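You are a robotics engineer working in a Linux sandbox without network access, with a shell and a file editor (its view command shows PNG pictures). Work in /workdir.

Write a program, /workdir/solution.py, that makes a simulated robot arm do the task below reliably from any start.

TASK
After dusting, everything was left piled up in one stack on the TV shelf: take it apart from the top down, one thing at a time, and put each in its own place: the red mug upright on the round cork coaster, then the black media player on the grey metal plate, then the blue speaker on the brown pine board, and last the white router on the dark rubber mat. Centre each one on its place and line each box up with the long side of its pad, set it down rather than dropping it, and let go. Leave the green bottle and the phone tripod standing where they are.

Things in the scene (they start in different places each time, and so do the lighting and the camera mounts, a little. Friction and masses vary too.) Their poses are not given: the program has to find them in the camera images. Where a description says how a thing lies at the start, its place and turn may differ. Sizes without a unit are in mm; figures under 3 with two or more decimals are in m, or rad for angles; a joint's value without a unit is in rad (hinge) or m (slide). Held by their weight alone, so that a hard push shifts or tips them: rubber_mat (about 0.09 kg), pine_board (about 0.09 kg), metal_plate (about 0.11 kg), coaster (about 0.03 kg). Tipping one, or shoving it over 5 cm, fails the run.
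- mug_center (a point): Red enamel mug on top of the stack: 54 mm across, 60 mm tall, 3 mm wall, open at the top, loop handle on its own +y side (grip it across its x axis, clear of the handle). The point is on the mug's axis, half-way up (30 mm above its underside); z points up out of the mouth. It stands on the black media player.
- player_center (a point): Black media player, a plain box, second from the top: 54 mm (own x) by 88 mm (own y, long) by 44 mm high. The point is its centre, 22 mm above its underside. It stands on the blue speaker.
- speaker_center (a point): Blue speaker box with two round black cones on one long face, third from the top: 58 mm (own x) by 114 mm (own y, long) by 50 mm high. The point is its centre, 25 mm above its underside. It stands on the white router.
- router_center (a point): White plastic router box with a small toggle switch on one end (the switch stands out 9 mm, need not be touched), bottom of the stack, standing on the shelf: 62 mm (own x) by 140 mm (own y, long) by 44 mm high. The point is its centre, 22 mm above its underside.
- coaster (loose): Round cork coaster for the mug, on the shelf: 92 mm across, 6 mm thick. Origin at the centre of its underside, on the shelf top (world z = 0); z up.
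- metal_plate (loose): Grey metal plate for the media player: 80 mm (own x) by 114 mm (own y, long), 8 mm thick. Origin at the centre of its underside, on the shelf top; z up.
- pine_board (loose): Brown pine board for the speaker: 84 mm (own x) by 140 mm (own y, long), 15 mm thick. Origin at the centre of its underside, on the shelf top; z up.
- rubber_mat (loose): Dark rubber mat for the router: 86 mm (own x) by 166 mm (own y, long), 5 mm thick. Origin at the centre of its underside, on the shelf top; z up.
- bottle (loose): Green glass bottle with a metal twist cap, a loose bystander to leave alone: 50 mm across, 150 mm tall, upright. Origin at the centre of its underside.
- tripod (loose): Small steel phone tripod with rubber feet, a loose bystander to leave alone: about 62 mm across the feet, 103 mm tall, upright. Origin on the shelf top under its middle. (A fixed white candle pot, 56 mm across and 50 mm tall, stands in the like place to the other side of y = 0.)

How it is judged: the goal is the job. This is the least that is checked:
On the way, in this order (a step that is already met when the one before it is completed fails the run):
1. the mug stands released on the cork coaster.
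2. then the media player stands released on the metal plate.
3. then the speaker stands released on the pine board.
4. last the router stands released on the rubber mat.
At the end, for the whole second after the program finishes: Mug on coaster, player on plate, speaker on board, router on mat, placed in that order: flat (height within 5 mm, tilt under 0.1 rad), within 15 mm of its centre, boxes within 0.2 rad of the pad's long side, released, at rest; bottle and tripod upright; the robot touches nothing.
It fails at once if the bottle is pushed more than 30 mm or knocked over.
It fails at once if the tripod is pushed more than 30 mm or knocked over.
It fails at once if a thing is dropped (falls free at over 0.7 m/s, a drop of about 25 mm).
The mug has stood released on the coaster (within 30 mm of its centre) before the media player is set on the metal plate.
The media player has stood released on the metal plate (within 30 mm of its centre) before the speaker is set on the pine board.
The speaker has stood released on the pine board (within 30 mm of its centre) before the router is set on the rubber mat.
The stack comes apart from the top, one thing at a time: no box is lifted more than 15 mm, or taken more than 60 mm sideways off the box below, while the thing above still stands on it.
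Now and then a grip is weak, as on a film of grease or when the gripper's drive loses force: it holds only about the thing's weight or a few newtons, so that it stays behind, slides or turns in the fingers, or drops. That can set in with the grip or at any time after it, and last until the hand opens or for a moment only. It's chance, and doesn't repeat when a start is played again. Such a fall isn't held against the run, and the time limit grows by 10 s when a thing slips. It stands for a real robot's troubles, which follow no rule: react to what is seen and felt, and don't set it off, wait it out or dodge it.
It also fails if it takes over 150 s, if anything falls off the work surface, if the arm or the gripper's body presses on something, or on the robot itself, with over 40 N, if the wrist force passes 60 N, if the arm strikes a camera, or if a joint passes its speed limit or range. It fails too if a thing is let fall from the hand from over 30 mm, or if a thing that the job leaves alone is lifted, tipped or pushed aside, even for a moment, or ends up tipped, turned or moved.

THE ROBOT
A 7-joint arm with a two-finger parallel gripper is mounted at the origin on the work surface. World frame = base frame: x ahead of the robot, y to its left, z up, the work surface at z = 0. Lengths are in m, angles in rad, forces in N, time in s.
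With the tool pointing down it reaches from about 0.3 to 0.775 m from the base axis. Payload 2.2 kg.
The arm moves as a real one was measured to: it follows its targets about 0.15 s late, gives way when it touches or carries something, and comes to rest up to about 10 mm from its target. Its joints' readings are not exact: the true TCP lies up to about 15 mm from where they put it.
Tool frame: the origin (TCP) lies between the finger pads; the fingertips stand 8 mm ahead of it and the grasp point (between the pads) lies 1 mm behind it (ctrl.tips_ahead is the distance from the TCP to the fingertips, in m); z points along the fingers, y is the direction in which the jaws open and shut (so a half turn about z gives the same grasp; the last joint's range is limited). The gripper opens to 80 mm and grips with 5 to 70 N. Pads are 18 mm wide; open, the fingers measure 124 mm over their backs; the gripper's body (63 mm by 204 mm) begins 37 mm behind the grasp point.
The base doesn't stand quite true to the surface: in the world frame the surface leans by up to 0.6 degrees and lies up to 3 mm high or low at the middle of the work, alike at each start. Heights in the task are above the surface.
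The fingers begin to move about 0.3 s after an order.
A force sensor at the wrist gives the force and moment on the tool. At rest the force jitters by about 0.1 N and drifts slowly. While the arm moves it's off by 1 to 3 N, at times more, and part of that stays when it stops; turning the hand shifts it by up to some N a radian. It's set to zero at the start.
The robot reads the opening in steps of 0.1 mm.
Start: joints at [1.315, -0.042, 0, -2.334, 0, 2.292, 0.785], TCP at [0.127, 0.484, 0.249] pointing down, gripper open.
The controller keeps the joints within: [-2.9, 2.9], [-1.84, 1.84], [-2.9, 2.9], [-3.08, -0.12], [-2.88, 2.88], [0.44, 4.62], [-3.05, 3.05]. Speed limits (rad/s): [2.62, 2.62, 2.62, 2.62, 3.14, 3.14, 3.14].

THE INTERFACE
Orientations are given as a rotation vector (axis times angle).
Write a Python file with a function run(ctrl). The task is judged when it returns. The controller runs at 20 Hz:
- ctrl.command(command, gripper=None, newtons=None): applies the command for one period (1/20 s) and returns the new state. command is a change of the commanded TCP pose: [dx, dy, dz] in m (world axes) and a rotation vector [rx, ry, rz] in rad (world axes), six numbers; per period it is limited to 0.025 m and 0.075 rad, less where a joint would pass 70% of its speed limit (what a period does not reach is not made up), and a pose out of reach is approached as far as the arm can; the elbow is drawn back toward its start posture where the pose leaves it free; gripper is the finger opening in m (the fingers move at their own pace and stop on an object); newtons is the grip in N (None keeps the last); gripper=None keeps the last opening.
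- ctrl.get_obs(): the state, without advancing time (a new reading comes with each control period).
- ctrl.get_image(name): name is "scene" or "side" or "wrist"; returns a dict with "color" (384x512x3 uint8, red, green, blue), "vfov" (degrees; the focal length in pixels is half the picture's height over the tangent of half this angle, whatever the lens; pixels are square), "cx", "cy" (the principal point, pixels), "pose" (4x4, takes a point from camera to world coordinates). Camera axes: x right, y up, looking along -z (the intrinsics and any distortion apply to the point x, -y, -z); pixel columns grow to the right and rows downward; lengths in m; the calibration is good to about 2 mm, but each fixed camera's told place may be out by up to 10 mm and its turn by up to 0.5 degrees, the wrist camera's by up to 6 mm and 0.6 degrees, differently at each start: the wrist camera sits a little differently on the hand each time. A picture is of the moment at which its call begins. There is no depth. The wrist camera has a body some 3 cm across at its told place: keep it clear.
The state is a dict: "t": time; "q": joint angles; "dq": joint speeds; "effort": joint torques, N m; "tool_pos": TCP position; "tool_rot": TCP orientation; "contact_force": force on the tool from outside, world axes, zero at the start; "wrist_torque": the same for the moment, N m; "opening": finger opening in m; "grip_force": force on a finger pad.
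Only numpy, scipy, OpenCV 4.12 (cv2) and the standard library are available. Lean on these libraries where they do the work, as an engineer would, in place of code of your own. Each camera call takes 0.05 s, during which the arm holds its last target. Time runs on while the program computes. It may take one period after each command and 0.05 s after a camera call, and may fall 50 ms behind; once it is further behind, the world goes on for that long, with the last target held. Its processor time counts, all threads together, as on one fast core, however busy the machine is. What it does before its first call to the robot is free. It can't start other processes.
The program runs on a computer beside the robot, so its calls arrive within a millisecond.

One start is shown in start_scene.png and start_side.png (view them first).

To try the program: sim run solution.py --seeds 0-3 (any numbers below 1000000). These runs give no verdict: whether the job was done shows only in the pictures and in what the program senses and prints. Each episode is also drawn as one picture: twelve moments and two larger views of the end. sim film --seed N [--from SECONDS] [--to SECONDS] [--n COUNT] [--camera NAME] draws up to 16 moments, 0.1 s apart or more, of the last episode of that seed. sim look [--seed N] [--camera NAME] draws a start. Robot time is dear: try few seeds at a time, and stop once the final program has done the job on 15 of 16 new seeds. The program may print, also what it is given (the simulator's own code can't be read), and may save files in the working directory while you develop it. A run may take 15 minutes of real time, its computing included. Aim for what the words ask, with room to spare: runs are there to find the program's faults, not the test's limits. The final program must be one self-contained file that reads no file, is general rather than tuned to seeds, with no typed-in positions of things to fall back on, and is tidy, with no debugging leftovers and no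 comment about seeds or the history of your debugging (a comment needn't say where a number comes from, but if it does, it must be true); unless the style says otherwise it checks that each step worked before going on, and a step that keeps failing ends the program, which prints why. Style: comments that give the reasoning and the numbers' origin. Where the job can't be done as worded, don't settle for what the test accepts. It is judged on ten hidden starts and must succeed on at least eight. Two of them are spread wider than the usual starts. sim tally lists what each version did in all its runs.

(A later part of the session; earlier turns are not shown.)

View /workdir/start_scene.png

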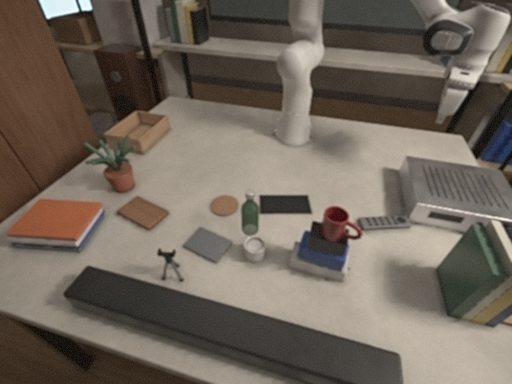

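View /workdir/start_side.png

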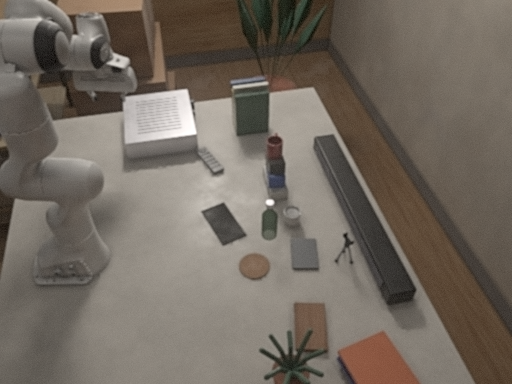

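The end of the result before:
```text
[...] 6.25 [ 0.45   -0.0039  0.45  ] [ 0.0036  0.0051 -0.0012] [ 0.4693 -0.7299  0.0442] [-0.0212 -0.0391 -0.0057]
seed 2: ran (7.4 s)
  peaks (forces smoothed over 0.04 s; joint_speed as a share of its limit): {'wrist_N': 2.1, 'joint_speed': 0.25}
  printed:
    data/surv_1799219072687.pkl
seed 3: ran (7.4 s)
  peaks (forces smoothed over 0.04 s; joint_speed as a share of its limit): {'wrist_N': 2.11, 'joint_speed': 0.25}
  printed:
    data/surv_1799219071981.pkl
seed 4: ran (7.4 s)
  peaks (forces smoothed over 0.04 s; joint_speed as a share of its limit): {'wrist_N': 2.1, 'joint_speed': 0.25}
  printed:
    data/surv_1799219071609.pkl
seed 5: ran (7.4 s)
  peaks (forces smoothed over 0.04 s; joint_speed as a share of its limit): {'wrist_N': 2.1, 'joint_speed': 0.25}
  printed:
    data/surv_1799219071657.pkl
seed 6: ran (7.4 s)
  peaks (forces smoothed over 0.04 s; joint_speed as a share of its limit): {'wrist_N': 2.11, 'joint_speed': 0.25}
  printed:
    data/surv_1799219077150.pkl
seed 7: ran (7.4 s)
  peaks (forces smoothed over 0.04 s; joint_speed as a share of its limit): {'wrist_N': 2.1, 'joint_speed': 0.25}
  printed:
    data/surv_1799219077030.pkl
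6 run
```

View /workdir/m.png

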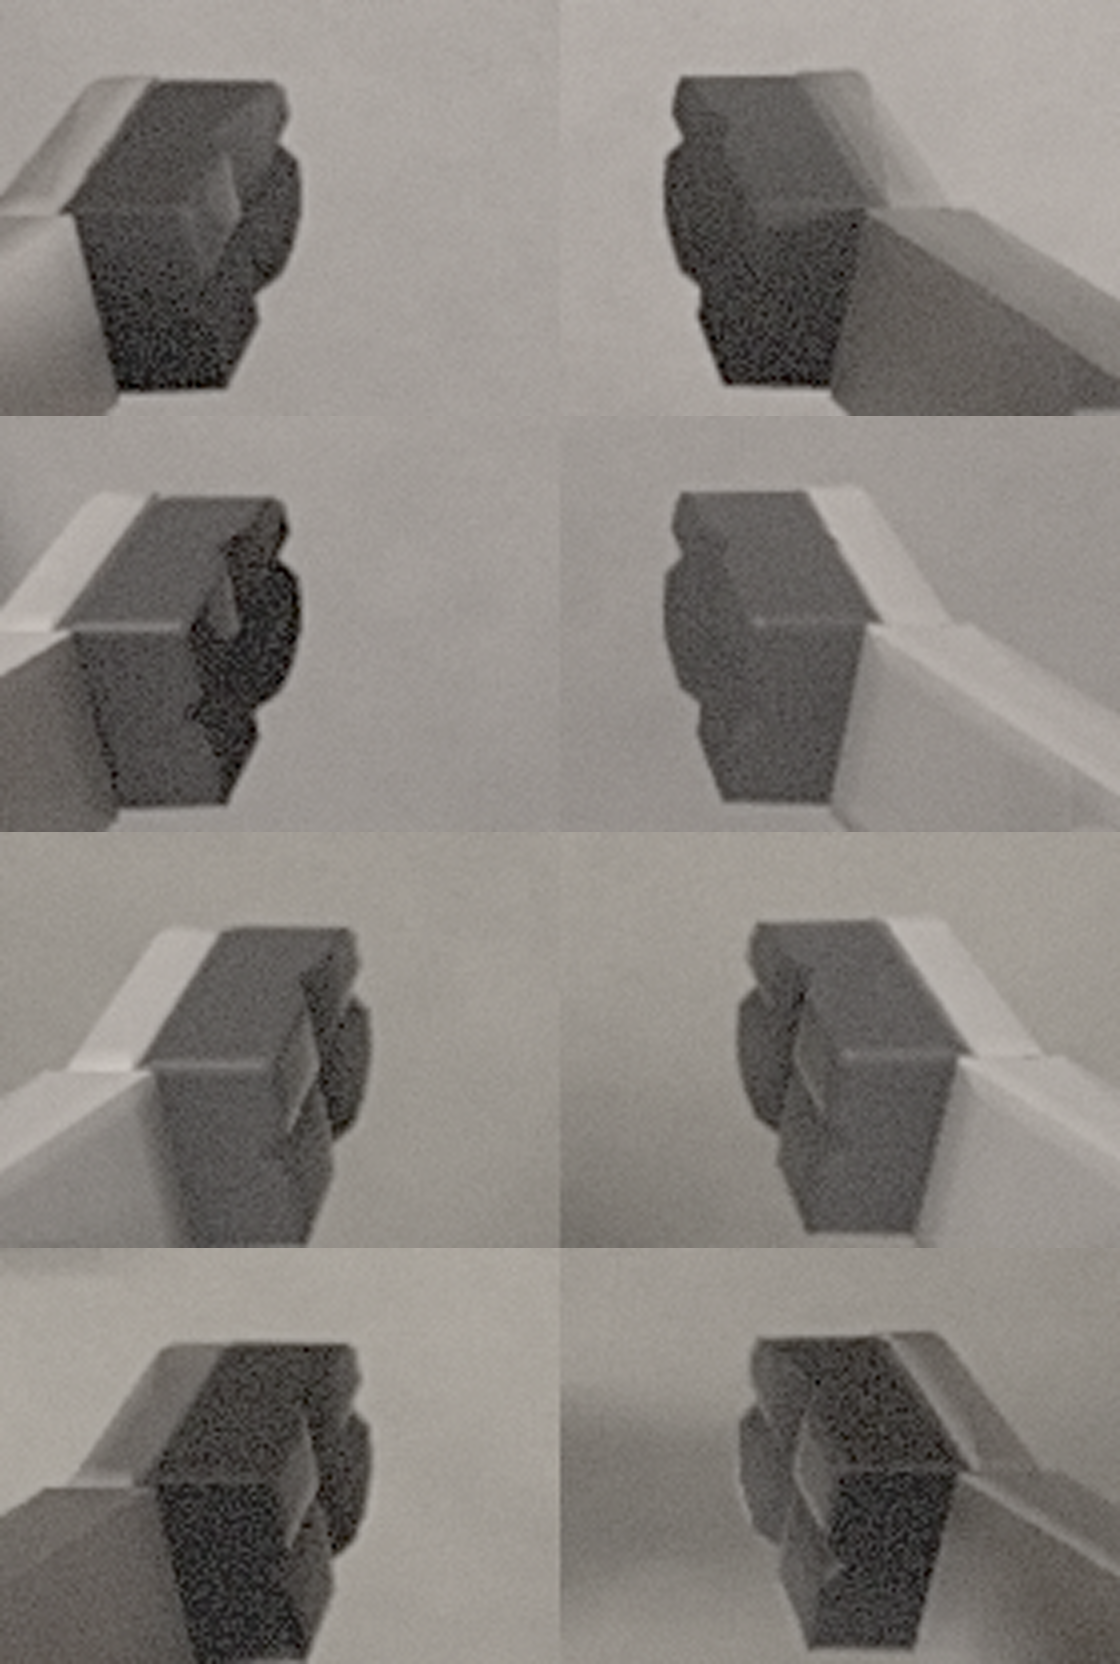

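```bash
cd /workdir/data; mv surv_1799219072687.pkl s2.pkl; mv surv_1799219071981.pkl s3.pkl; mv surv_1799219071609.pkl s4.pkl; mv surv_1799219071657.pkl s5.pkl; mv surv_1799219077150.pkl s6.pkl; mv surv_1799219077030.pkl s7.pkl; cd ..; python3 -c "
import cv2,numpy as np,pickle,glob
rows=[]
for f in sorted(glob.glob('data/s?.pkl')):
    D=pickle.load(open(f,'rb'));I=[i[1]['color'][...,::-1] for i in D['img']]
    rows+= [np.hstack(I[3:6])]
cv2.imwrite('m.png',np.vstack(rows[:3]));cv2.imwrite('m2.png',np.vstack(rows[3:]))"
```

View /workdir/m.png

View /workdir/m2.png

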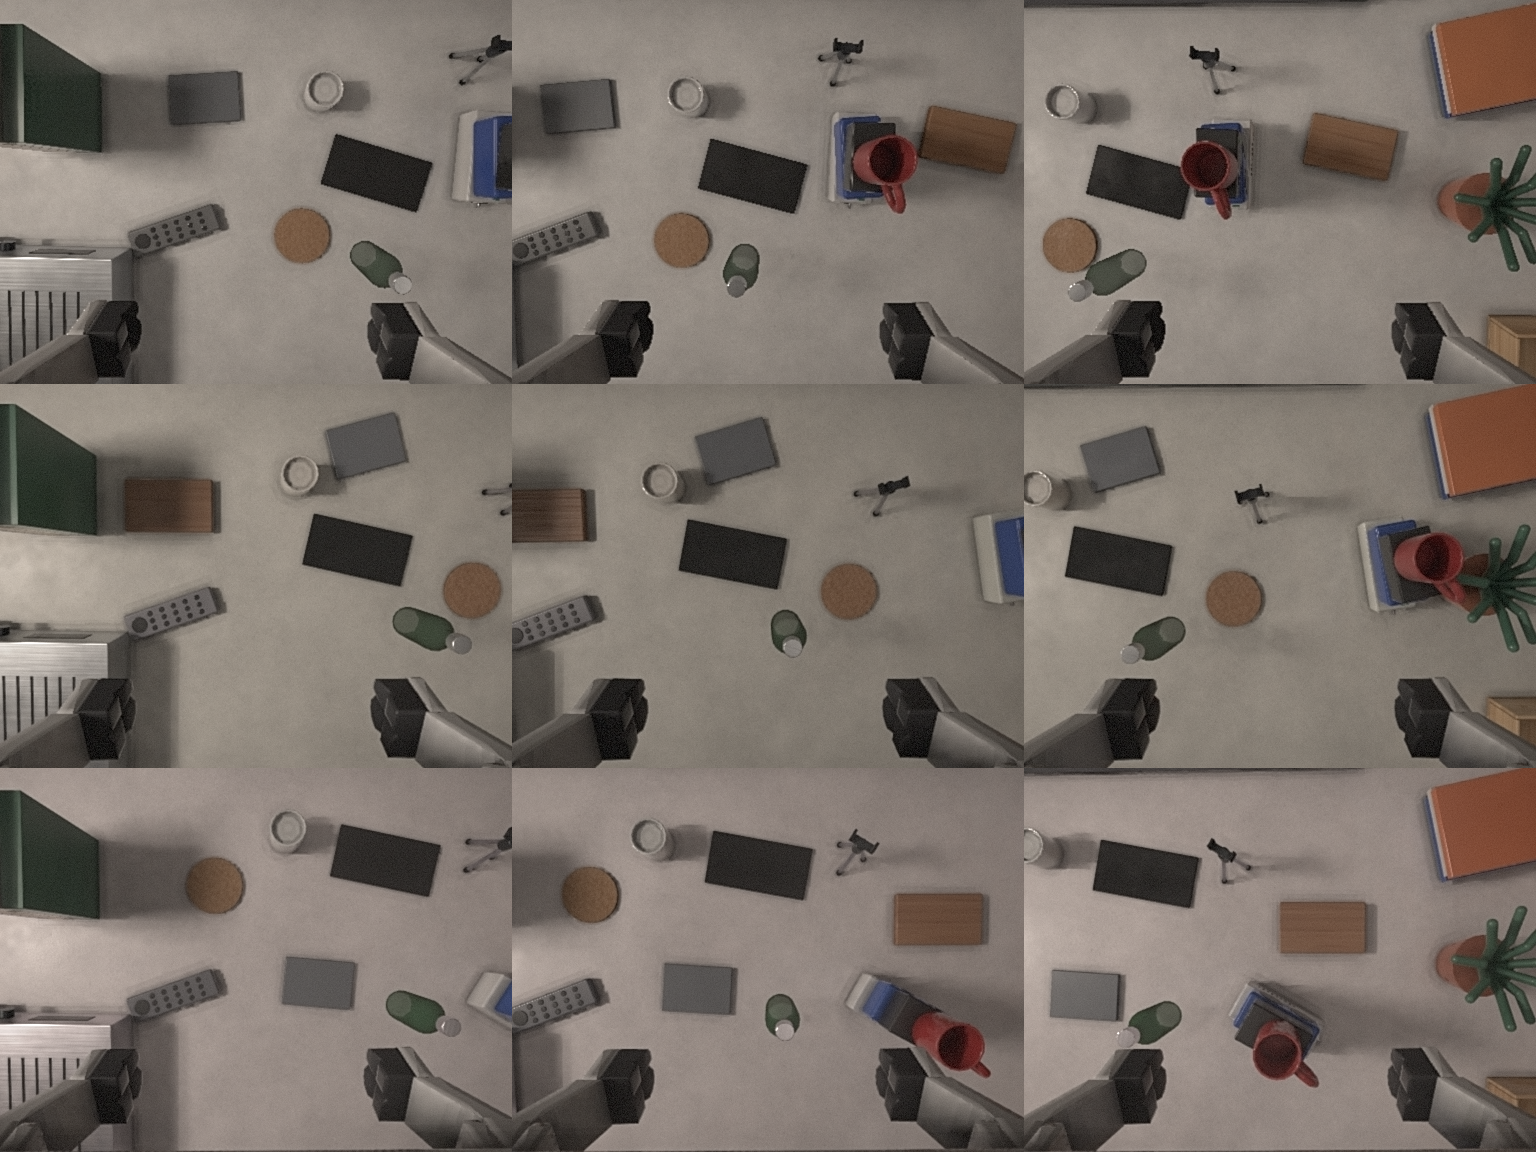

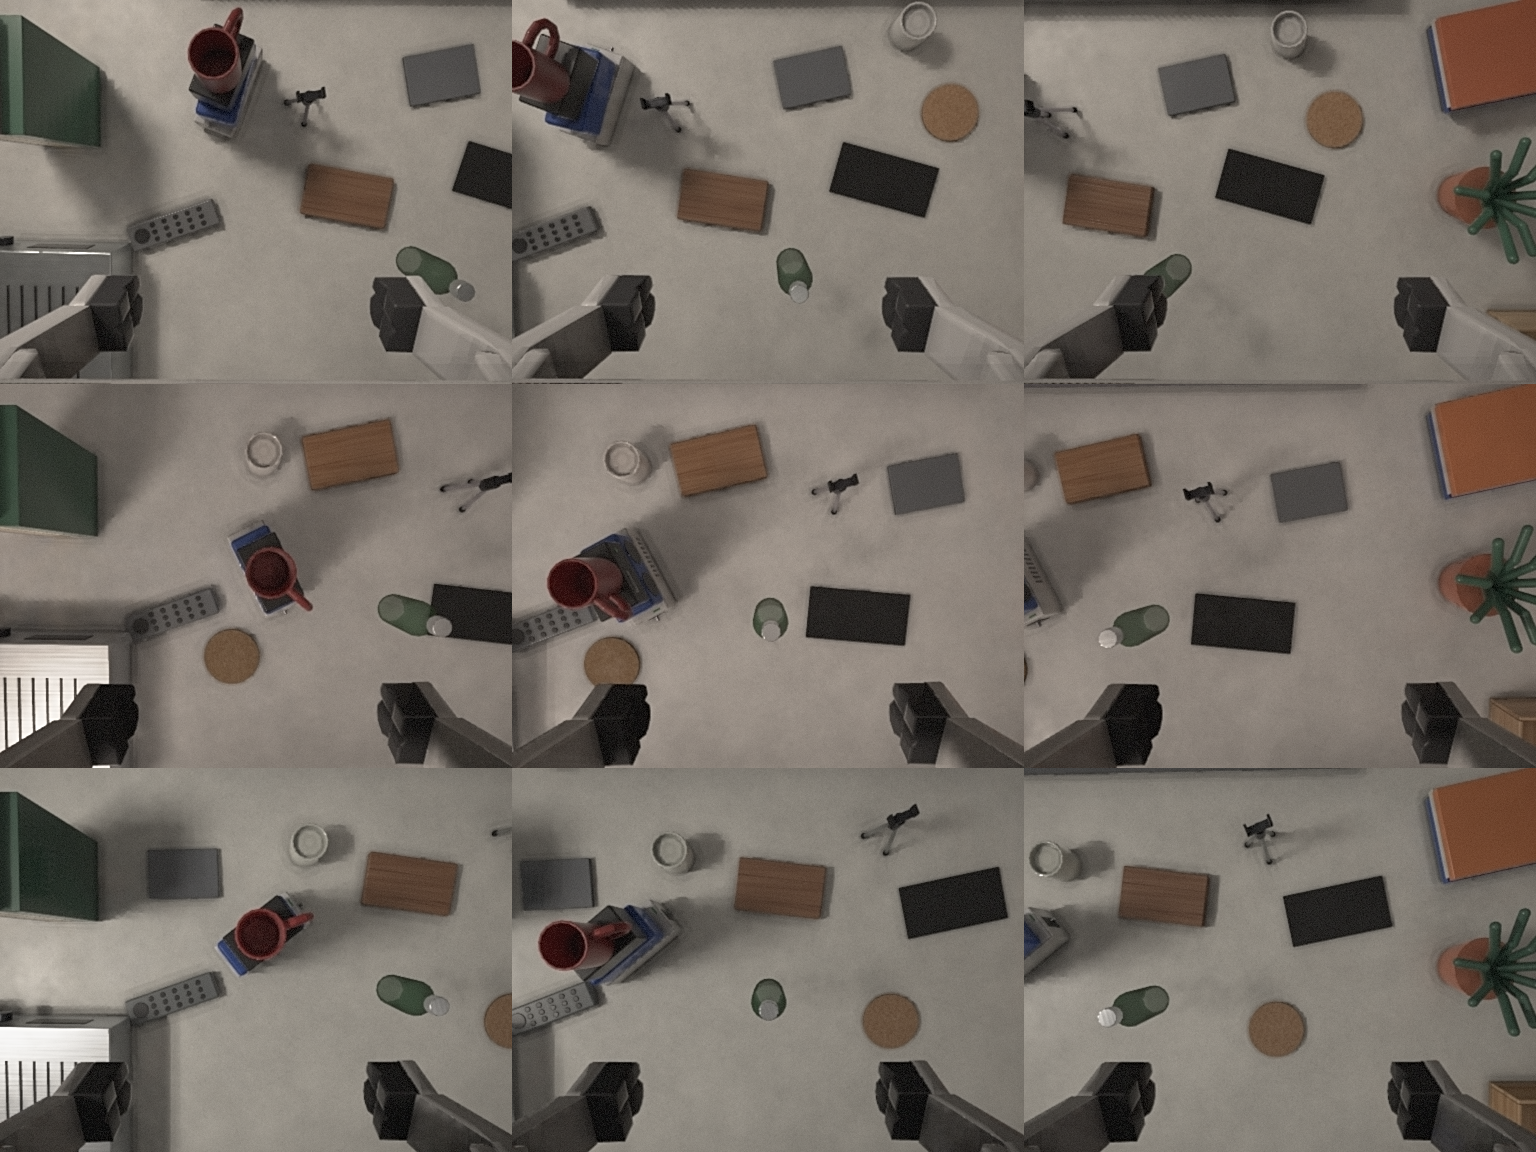

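```bash
cd /workdir; mkdir -p data/w; time (for s in $(seq 100 159); do f=$(sim look --seed $s --camera wrist | awk '{print $2}'); mv $f data/w/$s.png; done)
cat > fing.py <<'E'
import cv2,numpy as np,glob,pickle
def marks(rgb):
    g=cv2.GaussianBlur(rgb.mean(2).astype(np.float32),(0,0),0.8)
    out=[]
    for side in (g,g[:,::-1]):
        s=side[250:,60:190]
        bg=np.percentile(side[250:,170:200],50)
        m=cv2.morphologyEx((s<0.6*bg).astype(np.uint8),cv2.MORPH_OPEN,np.ones((5,5)))
        n,l,st,_=cv2.connectedComponentsWithStats(m)
        k=1+np.argmax(st[1:,4]); m=l==k
        u=st[k,0]+st[k,2]-1; rows=np.where(m[:,u-1])[0]; r=int(rows.mean())
        def sub(p,i):
            d=np.abs(np.diff(p)); w=d[i-3:i+4]**2; return (w*(np.arange(i-3,i+4)+.5)).sum()/w.sum()
        uu=sub(s[r-3:r+4].mean(0),u)
        v=int(np.median(m[:,u-22:u-10].argmax(0)))
        vv=sub(s[:,u-22:u-10].mean(1),v-1)
        out.append((uu+60,vv+250,r+250))
    return [out[0][0],511-out[1][0],out[0][1],out[1][1],out[0][2],out[1][2]]
np.set_printoptions(precision=1,suppress=True,linewidth=150)
A=np.array([marks(cv2.imread(f)) for f in sorted(glob.glob('data/w/*'))])
print(np.c_[A,A[:,1]-A[:,0]]);print(A.mean(0),A.std(0),(A[:,1]-A[:,0]).std())
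for f in sorted(glob.glob('data/s?.pkl')):
    D=pickle.load(open(f,'rb'))
    for k in (2,4): print(f,np.array(marks(D['img'][k][1]['color'])),D['img'][k][2]['opening'])
    im,o=D['img'][4][1:]
    from scipy.spatial.transform import Rotation as R
    T=np.eye(4);T[:3,:3]=R.from_rotvec(o['tool_rot']).as_matrix();T[:3,3]=o['tool_pos']
    print((np.linalg.inv(T)@im['pose'])[:3,3]*1000, [np.median(i[1]['color'].reshape(-1,3),0) for i in D['img'][2:]])
E
python3 fing.py
```

```text
[[135.1 364.6 301.2 302.8 330.  334.  229.5]
 [136.6 369.1 301.5 300.3 331.  330.  232.6]
 [138.1 360.3 277.  276.7 307.  308.  222.1]
 [144.7 372.7 296.5 297.3 326.  326.  228. ]
 [130.8 362.2 301.2 301.7 332.  332.  231.3]
 [150.9 382.6 290.3 288.8 322.  318.  231.7]
 [136.1 370.9 293.3 293.4 325.  324.  234.8]
 [143.1 369.4 289.2 287.1 319.  316.  226.3]
 [137.9 360.7 326.4 297.3 328.  327.  222.8]
 [150.5 382.7 286.6 290.  319.  319.  232.2]
 [135.2 368.3 304.9 305.6 336.  335.  233.1]
 [139.6 369.9 298.4 296.4 329.  327.  230.3]
 [144.8 377.4 292.1 290.4 323.  320.  232.6]
 [135.6 368.5 277.1 278.4 307.  310.  232.8]
 [140.4 363.2 291.6 290.9 319.  321.  222.8]
 [141.  360.9 275.8 275.8 306.  306.  219.9]
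 [127.2 357.3 274.7 277.5 305.  309.  230.1]
 [141.1 362.2 276.7 277.4 306.  307.  221. ]
 [132.3 359.  284.4 286.3 313.  317.  226.7]
 [139.4 371.  308.8 311.8 338.  341.  231.6]
 [130.1 357.  285.4 287.2 316.  318.  226.9]
 [144.  380.  285.5 284.7 316.  316.  235.9]
 [143.1 365.7 288.8 302.  320.  321.  222.5]
 [132.4 366.2 297.4 297.4 329.  328.  233.8]
 [140.7 364.8 297.9 297.2 327.  326.  224.1]
 [142.2 373.5 290.4 290.9 322.  321.  231.3]
 [131.  359.  294.3 294.  323.  324.  228. ]
 [135.6 359.4 291.8 291.5 321.  320.  223.9]
 [144.9 378.1 279.5 280.8 309.  312.  233.1]
 [132.1 357.5 292.8 293.4 322.  325.  225.4]
 [152.6 379.  297.9 296.5 328.  326.  226.4]
 [131.7 359.6 283.3 282.3 313.  312.  227.8]
 [141.4 375.4 293.1 293.  323.  324.  234. ]
 [132.9 368.7 284.8 285.5 315.  317.  235.8]
 [126.5 353.1 277.6 279.5 308.  311.  226.5]
 [137.4 356.6 285.4 285.5 316.  314.  219.1]
 [125.6 350.9 282.3 297.9 312.  313.  225.3]
 [141.5 372.8 274.3 276.5 306.  307.  231.3]
 [115.6 347.6 285.8 285.5 316.  316.  232. ]
 [129.5 362.4 302.1 303.5 331.  335.  232.9]
 [129.9 363.8 293.6 293.4 324.  323.  233.9]
 [137.  373.3 305.8 306.3 336.  337.  236.2]
 [142.1 372.2 302.8 301.8 332.  331.  230.1]
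 [143.  365.5 287.6 286.6 317.  316.  222.5]
 [138.  356.8 277.9 280.3 307.  310.  218.8]
 [134.8 372.9 306.  305.9 338.  337.  238.1]
 [151.7 379.3 296.8 299.6 326.  329.  227.6]
 [145.2 365.6 284.2 282.5 315.  312.  220.4]
 [133.2 367.1 282.7 284.3 314.  315.  233.9]
 [125.8 365.2 300.5 300.7 331.  332.  239.4]
 [142.2 365.7 287.4 286.8 318.  317.  223.4]
 [124.5 359.1 300.2 299.7 330.  330.  234.6]
 [138.7 377.  290.5 293.4 322.  325.  238.3]
 [137.9 371.5 289.3 290.5 321.  320.  233.6]
 [131.  360.7 293.7 292.9 322.  323.  229.6]
 [138.9 360.7 287.7 288.4 317.  317.  221.8]
 [143.2 368.2 295.7 296.  325.  326.  225. ]
 [127.2 355.5 289.4 290.8 319.  320.  228.3]
 [144.6 374.8 296.2 298.3 328.  327.  230.2]
 [129.3 352.9 275.2 276.4 305.  307.  223.6]]
[137.2 366.1 291.  291.4 320.7 321.1] [7.3 8.1 9.9 8.8 8.9 8.6] 5.196371548851597
data/s2.pkl [140.7 367.  300.6 302.3 330.  333. ] 0.08054599999999999
data/s2.pkl [140.8 367.1 300.5 302.5 330.  332. ] 0.08054599999999999
[ 78.5   1.2 -84.2] [array([126., 119., 112.]), array([138., 130., 123.]), array([132., 125., 117.]), array([136., 128., 121.])]
data/s3.pkl [135.3 370.  294.3 294.3 324.  324. ] 0.08054599999999999
data/s3.pkl [135.5 370.2 294.3 294.4 325.  325. ] 0.08054599999999999
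[ 78.5   1.2 -84.2] [array([121., 114., 106.]), array([138., 130., 120.]), array([126., 119., 109.]), array([131., 123., 113.])]
data/s4.pkl [141.6 363.2 280.6 279.9 311.  310. ] 0.08054599999999999
data/s4.pkl [141.7 363.3 280.6 279.9 311.  309. ] 0.08054599999999999
[ 78.5   1.2 -84.2] [array([124., 114., 110.]), array([141., 130., 124.]), array([135., 124., 119.]), array([141., 129., 123.])]
data/s5.pkl [142.3 369.5 274.7 276.8 307.  307. ] 0.08054599999999999
data/s5.pkl [142.5 369.5 274.8 276.8 305.  307. ] 0.08054599999999999
[ 78.5   1.2 -84.2] [array([125., 119., 110.]), array([138., 131., 122.]), array([136., 129., 120.]), array([128., 121., 113.])]
data/s6.pkl [137.9 377.1 299.7 298.7 329.  330. ] 0.08054599999999999
data/s6.pkl [137.8 377.  299.2 298.7 331.  329. ] 0.08054599999999999
[ 78.5   1.2 -84.2] [array([111., 104.,  98.]), array([131., 122., 114.]), array([141., 131., 123.]), array([129., 120., 112.])]
data/s7.pkl [130.7 363.1 293.5 293.3 325.  324. ] 0.08054599999999999
data/s7.pkl [130.8 363.2 293.6 293.5 324.  324. ] 0.08054599999999999
[ 78.5   1.2 -84.2] [array([119., 115., 107.]), array([135., 130., 122.]), array([128., 123., 115.]), array([129., 124., 116.])]

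real	1m22.808s
user	0m1.781s
sys	0m0.407s
```

```bash
cd /workdir; cat > p1.py <<'E'
"""Take the stack on the TV shelf apart and set each thing on its own pad.

The wrist camera first surveys the shelf from above. Then, for each thing in
turn, it measures the pad and the thing from close by, the hand carries the
thing over and feels it down onto the pad, and a last look checks the result.
The close looks matter: the joint readings are up to 15 mm out, but nearly the
same error applies to a look and to the grasp just below it, so it cancels.

Units are m, rad, N and s. A "yaw" is the direction of a thing's long side (or
of the mug's handle), or of the tool's x axis, which is where the camera sits.
"""
from dataclasses import dataclass, field, replace

import cv2
import numpy as np
from scipy.optimize import least_squares
from scipy.spatial.transform import Rotation

cv2.setNumThreads(1)  # the time of all threads is charged, so more gain nothing


class Failure(Exception):
    """A step could not be done; the message says why."""


@dataclass(frozen=True)
class Shape:
    """An upright box or cylinder. All sizes are from the task description."""
    name: str
    length: float
    width: float
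    height: float
    colour: str
    round: bool = False


MUG = Shape("mug", 0.054, 0.054, 0.060, "red", round=True)
PLAYER = Shape("media player", 0.088, 0.054, 0.044, "black")
SPEAKER = Shape("speaker", 0.114, 0.058, 0.050, "blue")
ROUTER = Shape("router", 0.140, 0.062, 0.044, "white")
COASTER = Shape("coaster", 0.092, 0.092, 0.006, "brown", round=True)
PLATE = Shape("metal plate", 0.114, 0.080, 0.008, "grey")
BOARD = Shape("pine board", 0.140, 0.084, 0.015, "brown")
MAT = Shape("rubber mat", 0.166, 0.086, 0.005, "black")
BOTTLE = Shape("bottle", 0.050, 0.050, 0.150, "green", round=True)
TRIPOD = Shape("tripod", 0.062, 0.062, 0.103, "black", round=True)
CANDLE = Shape("candle pot", 0.056, 0.056, 0.050, "white", round=True)
JOBS = ((MUG, COASTER), (PLAYER, PLATE), (SPEAKER, BOARD), (ROUTER, MAT))


@dataclass
class Body:
    """A shape as it stands in the world; `top` is the centre of its top face."""
    shape: Shape
    top: np.ndarray
    yaw: float = 0.0


def wrap(angle, period=2 * np.pi):
    return (angle + period / 2) % period - period / 2


def turn(yaw):
    c, s = np.cos(yaw), np.sin(yaw)
    return np.array([[c, -s, 0], [s, c, 0], [0, 0, 1]])


def outline(shape, count):
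    """Points round the top face and their outward normals, in the shape's frame."""
    if shape.round:
        a = np.arange(count) * 2 * np.pi / count
        normals = np.c_[np.cos(a), np.sin(a), 0 * a]
        return normals * shape.width / 2, normals
    half = np.array([shape.length, shape.width, 0]) / 2
    along = np.linspace(-0.85, 0.85, count // 4)[:, None]  # corners may be rounded
    normals = np.array([[1.0, 0, 0], [0, 1, 0], [-1, 0, 0], [0, -1, 0]])
    points = [(n + along * np.array([n[1], n[0], 0])) * half for n in normals]
    return np.vstack(points), np.repeat(normals, count // 4, axis=0)


# ---------------------------------------------------------------- vision

def colour_mask(rgb, colour):
    """Pixels of a named colour, in a picture scaled so that the shelf is (1, 1, 1).

    The limits lie between the values seen for the things and for what surrounds them.
    """
    r, g, b = rgb[..., 0], rgb[..., 1], rgb[..., 2]
    neutral = (r < 1.25 * b + 0.03) & (b < 1.3 * r + 0.03) & (g < 1.15 * r + 0.03)
    if colour == "red":
        return (r > 1.65 * g + 0.01) & (b > 0.8 * g)
    if colour == "brown":
        return (r > 1.25 * b) & (r > 1.1 * g) & (b < 0.97 * g)
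    if colour == "blue":
        return b > 1.4 * r + 0.03
    if colour == "green":
        return (g > 1.13 * r + 0.01) & (g > 1.04 * b)
    if colour == "black":
        return neutral & (g < 0.55)
    if colour == "grey":
        return neutral & (g > 0.3) & (b > 1.03 * r)
    return neutral & (g > 0.6)


class View:
    """One picture with its camera model."""

    def __init__(self, image, shelf_rgb, offset=(0, 0, 0)):
        smooth = cv2.GaussianBlur(image["color"].astype(np.float32), (0, 0), 0.8)
        self.rgb = smooth / np.float32(shelf_rgb)
        height, width = smooth.shape[:2]
        self.focal = height / 2 / np.tan(np.radians(image["vfov"]) / 2)
        pose = np.array(image["pose"])
        self.centre = pose[:3, 3] + pose[:3, :3] @ offset
        k = np.array([[self.focal, 0, image["cx"]], [0, self.focal, image["cy"]], [0, 0, 1]])
        self.matrix = k @ np.diag([1, -1, -1]) @ pose[:3, :3].T
        self.clear = np.ones((height, width), np.float32)  # 0 where the fingers block the view

    def project(self, points):
        h = (points - self.centre) @ self.matrix.T
        return h[..., :2] / h[..., 2:]

    def sample(self, picture, pixels):
        return cv2.remap(picture, pixels.astype(np.float32), None, cv2.INTER_LINEAR)

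    def rectify(self, picture, grid, z):
        """The picture as a map of the level plane at height z."""
        cell_to_ray = np.c_[[0, grid.step, 0], [grid.step, 0, 0], np.r_[grid.low, z] - self.centre]
        return cv2.warpPerspective(picture, self.matrix @ cell_to_ray, grid.size[::-1],
                                   flags=cv2.INTER_LINEAR | cv2.WARP_INVERSE_MAP)

    def silhouette(self, body):
        rim = outline(body.shape, 48)[0] @ turn(body.yaw).T * 1.15 + body.top
        pixels = self.project(np.vstack([rim, rim - [0, 0, body.shape.height]]))
        mask = np.zeros(self.clear.shape, np.uint8)
        return cv2.fillConvexPoly(mask, cv2.convexHull(pixels.astype(np.int32)), 1) > 0


class Grid:
    """Square cells over a rectangle of the shelf; rows run along x, columns along y."""

    def __init__(self, low, high, step):
        self.low, self.step = np.array(low, float), step
        self.size = tuple(int(n) + 1 for n in np.round((np.array(high) - low) / step))

    def cell(self, xy):
        index = np.round((np.asarray(xy)[..., :2] - self.low) / self.step).astype(int)
        index = np.clip(index, 0, np.array(self.size) - 1)
        return index[..., 0], index[..., 1]

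    def point(self, row, col):
        return self.low + self.step * np.stack([row, col], -1)


def finger_marks(rgb):
    """Columns of the two open pads' inner edges, and the row of their upper edges."""
    grey = cv2.GaussianBlur(rgb.mean(2).astype(np.float32), (0, 0), 0.8)

    def step_position(profile, first, last):
        slope = np.abs(np.diff(profile))
        peak = first + np.argmax(slope[first:last])
        near = np.arange(peak - 3, peak + 4)
        return np.average(near + 0.5, weights=slope[near] ** 2)

    marks = []
    for half in (grey, grey[:, ::-1]):
        # Over 60 starts the edges lay at columns 115..165 from the side and rows 274..312.
        top, left = 250, 60
        patch = half[top:, left:200]
        dark = (patch < 0.6 * np.median(patch[:, -30:])).astype(np.uint8)
        dark = cv2.morphologyEx(dark, cv2.MORPH_OPEN, np.ones((5, 5)))
        count, labels, stats, _ = cv2.connectedComponentsWithStats(dark)
        if count < 2:
            return None
        pad = 1 + np.argmax(stats[1:, cv2.CC_STAT_AREA])
        col = stats[pad, cv2.CC_STAT_LEFT] + stats[pad, cv2.CC_STAT_WIDTH] - 1
        row = int(np.mean(np.nonzero(labels[:, col - 1] == pad)))
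        if not (40 < col < 125 and 45 < row < 110):
            return None
        marks.append((left + step_position(patch[row - 3:row + 4].mean(0), col - 3, col + 4),
                      top + step_position(patch[:, col - 22:col - 10].mean(1), row - 38, row - 22)))
    (u_left, v_left), (u_right, v_right) = marks
    return u_left, grey.shape[1] - 1 - u_right, (v_left + v_right) / 2


def camera_offset(shots):
    """How far the wrist camera sits from its told place, along its own axes.

    The told place is up to 6 mm out, too much for 9 mm of room each side of the
    router. The open fingers are in every picture and show the error directly.
    """
    marks = [m for m in (finger_marks(image["color"]) for image, _ in shots) if m]
    if not marks:
        raise Failure("the wrist camera does not show the fingers")
    image, state = shots[0]
    half = state["opening"] / 2
    # The marks in the tool frame, from their mean place in the pictures of 60 starts.
    points = np.array([[-0.0061, -half, 0.008], [-0.0061, half, 0.008], [0.0065, 0, 0.008]])
    points = Rotation.from_rotvec(state["tool_rot"]).apply(points) + state["tool_pos"]

    def misfit(offset):
        pixels = View(image, (1, 1, 1), offset).project(points)
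        return pixels[[0, 1, 2], [0, 0, 1]] - np.median(marks, axis=0)

    return least_squares(misfit, np.zeros(3), x_scale=1e-3).x


def match_outline(view, shape, grid, z, yaws):
    """For each cell, how well (0..1) the top face fits there at height z, and at which yaw.

    A point of the outline counts if the picture has an edge along it and the
    right colour just inside. Edges, not brightness, tell a pad from a shadow.
    """
    margin = int(np.hypot(shape.length, shape.width) / 2 / grid.step) + 2
    wide = Grid(grid.low - margin * grid.step,
                grid.point(*grid.size) + (margin - 1) * grid.step, grid.step)
    rgb = view.rectify(view.rgb, wide, z)
    clear = cv2.erode(view.rectify(view.clear, wide, z), np.ones((3, 3))) > 0.99
    inside = colour_mask(rgb, shape.colour).astype(np.float32)
    tone = np.sqrt(rgb)  # evens out the noise between dark and light parts
    gx, gy = cv2.Sobel(tone, -1, 0, 1) / 4, cv2.Sobel(tone, -1, 1, 0) / 4
    xx, xy, yy = (gx * gx).sum(2), (gx * gy).sum(2), (gy * gy).sum(2)
    edges = []
    for a in np.arange(16) * np.pi / 8:
        c, s = np.cos(a), np.sin(a)
        across = np.abs(c * c * xx + 2 * c * s * xy + s * s * yy)
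        along = np.abs(xx + yy - across)
        edge = np.clip((np.sqrt(across) - np.sqrt(along) - 0.02) / 0.10, 0, 1) * clear
        edge = np.maximum(edge, 0.8 * cv2.dilate(edge, np.ones((3, 3))))
        behind = np.roll(inside, np.round([2.4 * c, 2.4 * s]).astype(int), (0, 1))
        edges.append((255 * edge * behind).astype(np.uint8))

    rows, cols = grid.size
    points, normals = outline(shape, 40)
    best, best_yaw = np.zeros(grid.size, np.uint16), np.zeros(grid.size)
    for yaw in [0.0] if shape.round else yaws:
        cells = margin + np.round((points @ turn(yaw).T)[:, :2] / grid.step).astype(int)
        bins = np.round((np.arctan2(normals[:, 1], normals[:, 0]) + yaw) * 8 / np.pi).astype(int)
        total = np.zeros(grid.size, np.uint16)
        for (i, j), k in zip(cells, bins % 16):
            total += edges[k][i:i + rows, j:j + cols]
        best_yaw[total > best] = yaw
        best = np.maximum(best, total)
    core = int(0.7 * shape.width / grid.step) | 1
    filled = cv2.blur(inside, (core, core))[margin:margin + rows, margin:margin + cols]
    return best / (255.0 * len(points)) * np.minimum(1, 0.3 + filled), best_yaw


ALL_YAWS = np.radians(np.arange(0, 180, 4))


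def fit_outline(view, body):
    """Refine a body's place to a fraction of a pixel; its known size gives its distance.

    Returns the body and the share of its outline that lies on an edge.
    """
    shape = body.shape
    points, normals = outline(shape, 96)
    tone = np.sqrt(view.rgb)
    inside = colour_mask(view.rgb, shape.colour).astype(np.float32)
    start = np.r_[body.top, body.yaw]

    def pixels(pose, grown=0.0):
        return view.project((points + grown * normals) @ turn(pose[3]).T + pose[:3])

    pose = start
    for reach in (7, 4, 3):
        here = pixels(pose)
        out = pixels(pose, 0.001) - here
        out /= np.linalg.norm(out, axis=1, keepdims=True)
        steps = np.arange(-reach, reach + 0.1, 0.25)
        line = here[:, None] + steps[:, None] * out[:, None]
        jump = np.linalg.norm(view.sample(tone, line + out[:, None])
                              - view.sample(tone, line - out[:, None]), axis=2)
        jump *= view.sample(inside, line - 3 * out[:, None]) * (view.sample(view.clear, line) > 0.99)
        pick = np.argmax(jump * (1 - 0.3 * (steps / reach) ** 2), axis=1)
        found = line[np.arange(len(line)), pick]
        good = jump.max(1) > 0.04
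        if good.sum() < 24:
            return body, 0.0

        def misfit(p):
            gaps = ((pixels(p) - found) * out).sum(1)[good]
            return np.r_[gaps, (p - start) / [0.02, 0.02, 0.02, 0.3]]  # weak pull to the start

        result = least_squares(misfit, pose, loss="cauchy", f_scale=0.7, x_scale=[1e-3] * 3 + [1e-2])
        pose = result.x
    return Body(shape, pose[:3], pose[3]), np.sum(np.abs(result.fun[:-4]) < 1.5) / len(points)


def find_near(view, shape, xy, heights, radius, yaws=ALL_YAWS):
    """The best fit of a top face within `radius` of xy, and its score (0..1)."""
    grid = Grid(xy[:2] - radius, xy[:2] + radius, 0.002)
    best, best_score = None, -1.0
    for z in heights:
        score, yaw = match_outline(view, shape, grid, z, yaws)
        cell = np.unravel_index(np.argmax(score), score.shape)
        if score[cell] > best_score:
            best, best_score = Body(shape, np.r_[grid.point(*cell), z], yaw[cell]), score[cell]
    body, support = fit_outline(view, best)
    return body, min(best_score, support)


# All the arm can reach ahead of it, with room for the hand around it.
REACH = Grid((0.27, -0.48), (0.80, 0.48), 0.003)
MAP = Grid((0.10, -0.70), (0.95, 0.70), 0.004)


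def find_anywhere(views, shape, z):
    """The place in reach where several views agree on a top face at height z."""
    matches = [match_outline(view, shape, REACH, z, ALL_YAWS) for view in views]
    # The views disagree by some mm, so each one's score is spread before they are added.
    spread = np.sort([cv2.dilate(score, np.ones((7, 7))) for score, _ in matches], axis=0)
    joint = (2 * spread[-1] + spread[-2]) / 3
    near = joint >= 0.95 * joint.max()
    score, yaw = max(matches, key=lambda match: match[0][near].max())
    cell = np.unravel_index(np.argmax(score * near), score.shape)
    return Body(shape, np.r_[REACH.point(*cell), z], yaw[cell]), joint.max()
E
cat > off.py <<'E'
import pickle,glob,time,numpy as np,cv2
from p1 import *
np.set_printoptions(precision=3,suppress=True,linewidth=150)
def mk(im,shelf,off):
    v=View(im,shelf,off); v.clear[268:,:165]=0; v.clear[268:,340:]=0; return v
def load(f):
    D=pickle.load(open(f,'rb')); shots=[(i[1],i[2]) for i in D['img'][2:]]
    off=camera_offset(shots); shelf=np.median(np.vstack([s[0]['color'].reshape(-1,3) for s in shots[1:]]),0)
    return D,off,shelf,[mk(s[0],shelf,off) for s in shots[1:]]
def draw(v,bs):
    I=np.clip(v.rgb*150,0,255).astype(np.uint8)[...,::-1].copy()
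    for b in bs:
        for p in v.project(outline(b.shape,40)[0]@turn(b.yaw).T+b.top): cv2.circle(I,tuple(np.round(p).astype(int)),1,(0,255,255),-1)
    return I
if __name__=='__main__':
  rows=[]
  for f in sorted(glob.glob('data/s?.pkl')):
    D,off,shelf,V=load(f);print(f,off*1000);bs=[]
    for sh,z in [(p,p.height) for _,p in JOBS]+[(MUG,.198),(CANDLE,.05)]:
        t=time.process_time();b,s=find_anywhere(V,sh,z);bs.append(b)
        v=min(V,key=lambda v:abs(v.centre[1]-b.top[1]))
        b2,su=fit_outline(v,b)
        c=v.sample(v.rgb,v.project(outline(sh,40)[0]@turn(b.yaw).T*.6+b.top)[None])[0]
        print('  ',sh.name,b.top,round(b.yaw,2),round(s,2),round(time.process_time()-t,2),b2.top,round(su,2),np.median(c,0))
    rows.append(np.hstack([draw(v,bs) for v in V]))
  cv2.imwrite('m.png',np.vstack(rows[:3]));cv2.imwrite('m2.png',np.vstack(rows[3:]))
E
python3 off.py
```

```text
data/s2.pkl [-0.78   3.937  1.161]
   coaster [0.438 0.138 0.006] 0.0 0.96 0.08 [0.44  0.143 0.023] 1.0 [0.876 0.704 0.561]
   metal plate [0.66  0.306 0.008] 1.61 0.89 0.12 [0.656 0.302 0.03 ] 0.97 [0.533 0.548 0.565]
   pine board [ 0.591 -0.333  0.015] 1.33 0.87 0.12 [ 0.587 -0.329  0.041] 1.0 [0.705 0.543 0.427]
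   rubber mat [0.543 0.021 0.005] 1.26 1.0 0.12 [0.54  0.018 0.005] 1.0 [0.279 0.28  0.276]
   mug [ 0.555 -0.141  0.198] 0.0 0.94 0.08 [ 0.551 -0.129  0.165] 0.93 [0.347 0.146 0.143]
   candle pot [0.663 0.123 0.05 ] 0.0 0.88 0.07 [0.666 0.115 0.051] 0.93 [0.963 0.964 0.958]
data/s3.pkl [-0.388  0.147 -3.035]
   coaster [ 0.483 -0.141  0.006] 0.0 0.96 0.08 [ 0.478 -0.148  0.024] 1.0 [0.84  0.675 0.565]
   metal plate [0.705 0.042 0.008] 1.88 0.92 0.11 [0.705 0.04  0.032] 0.91 [0.586 0.606 0.647]
   pine board [0.615 0.363 0.015] 1.61 0.81 0.11 [0.615 0.362 0.016] 0.95 [0.487 0.403 0.351]
   rubber mat [0.546 0.051 0.005] 1.4 1.0 0.12 [0.546 0.05  0.004] 1.0 [0.275 0.279 0.285]
   mug [ 0.537 -0.39   0.198] 0.0 0.63 0.07 [ 0.535 -0.389  0.199] 0.97 [0.396 0.171 0.182]
   candle pot [0.66  0.153 0.05 ] 0.0 0.86 0.07 [0.661 0.153 0.049] 0.94 [1.124 1.124 1.125]
data/s4.pkl [-0.217 -2.66   3.693]
   coaster [0.618 0.288 0.006] 0.0 0.94 0.08 [0.617 0.284 0.041] 0.99 [0.73  0.616 0.493]
   metal plate [0.459 0.114 0.008] 1.47 0.97 0.11 [0.466 0.115 0.022] 1.0 [0.644 0.681 0.696]
   pine board [ 0.564 -0.291  0.015] 1.54 0.89 0.11 [ 0.563 -0.291  0.025] 0.95 [0.814 0.667 0.553]
   rubber mat [0.663 0.006 0.005] 1.4 1.0 0.11 [0.663 0.006 0.01 ] 1.0 [0.312 0.318 0.314]
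   mug [ 0.408 -0.213  0.198] 0.0 0.37 0.07 [ 0.408 -0.215  0.196] 0.96 [0.447 0.266 0.264]
   candle pot [0.702 0.171 0.05 ] 0.0 0.82 0.07 [0.704 0.171 0.049] 0.95 [0.99  1.027 1.014]
data/s5.pkl [-1.48  -4.991  0.769]
   coaster [ 0.63  -0.309  0.006] 0.0 0.94 0.08 [ 0.622 -0.306  0.033] 1.0 [0.868 0.704 0.567]
   metal plate [ 0.687 -0.084  0.008] 1.75 0.96 0.11 [ 0.683 -0.078  0.035] 1.0 [0.615 0.632 0.667]
   pine board [0.489 0.06  0.015] 1.4 0.94 0.13 [0.493 0.07  0.014] 0.83 [0.729 0.568 0.475]
   rubber mat [ 0.522 -0.201  0.005] 1.26 1.0 0.12 [ 0.518 -0.202  0.001] 1.0 [0.251 0.25  0.254]
   mug [0.651 0.27  0.198] 0.0 0.74 0.07 [0.652 0.27  0.197] 0.97 [0.271 0.113 0.12 ]
   candle pot [ 0.759 -0.237  0.05 ] 0.0 0.81 0.06 [ 0.756 -0.233  0.052] 0.86 [0.848 0.846 0.851]
data/s6.pkl [-1.969  1.063 -5.186]
   coaster [0.375 0.258 0.006] 0.0 0.79 0.07 [0.375 0.257 0.013] 0.98 [0.796 0.662 0.526]
   metal plate [ 0.651 -0.267  0.008] 1.75 0.97 0.11 [ 0.648 -0.266  0.023] 1.0 [0.559 0.574 0.595]
   pine board [0.69  0.069 0.015] 1.82 0.94 0.11 [0.687 0.067 0.042] 0.88 [0.827 0.643 0.507]
   rubber mat [ 0.441 -0.156  0.005] 1.47 1.0 0.11 [ 0.436 -0.156 -0.   ] 1.0 [0.259 0.26  0.258]
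   mug [0.513 0.204 0.198] 0.0 0.92 0.06 [0.512 0.206 0.141] 0.83 [0.308 0.148 0.153]
   candle pot [0.693 0.21  0.05 ] 0.0 0.87 0.07 [0.694 0.21  0.05 ] 0.96 [1.015 1.003 0.999]
data/s7.pkl [ 1.651  0.234 -1.911]
   coaster [ 0.399 -0.216  0.006] 0.0 0.87 0.07 [ 0.403 -0.217  0.022] 1.0 [0.803 0.659 0.544]
   metal plate [0.636 0.333 0.008] 1.61 0.96 0.11 [0.639 0.332 0.029] 0.98 [0.528 0.543 0.574]
   pine board [ 0.618 -0.036  0.015] 1.47 0.97 0.11 [ 0.624 -0.031  0.029] 0.98 [0.678 0.527 0.442]
   rubber mat [ 0.594 -0.318  0.005] 1.75 1.0 0.12 [ 0.593 -0.317  0.008] 1.0 [0.264 0.265 0.268]
   mug [0.534 0.213 0.198] 0.0 0.96 0.06 [0.541 0.212 0.176] 0.85 [0.335 0.159 0.162]
   candle pot [0.681 0.144 0.05 ] 0.0 0.84 0.07 [0.685 0.137 0.05 ] 0.91 [0.99  1.003 0.987]
```

View /workdir/m.png

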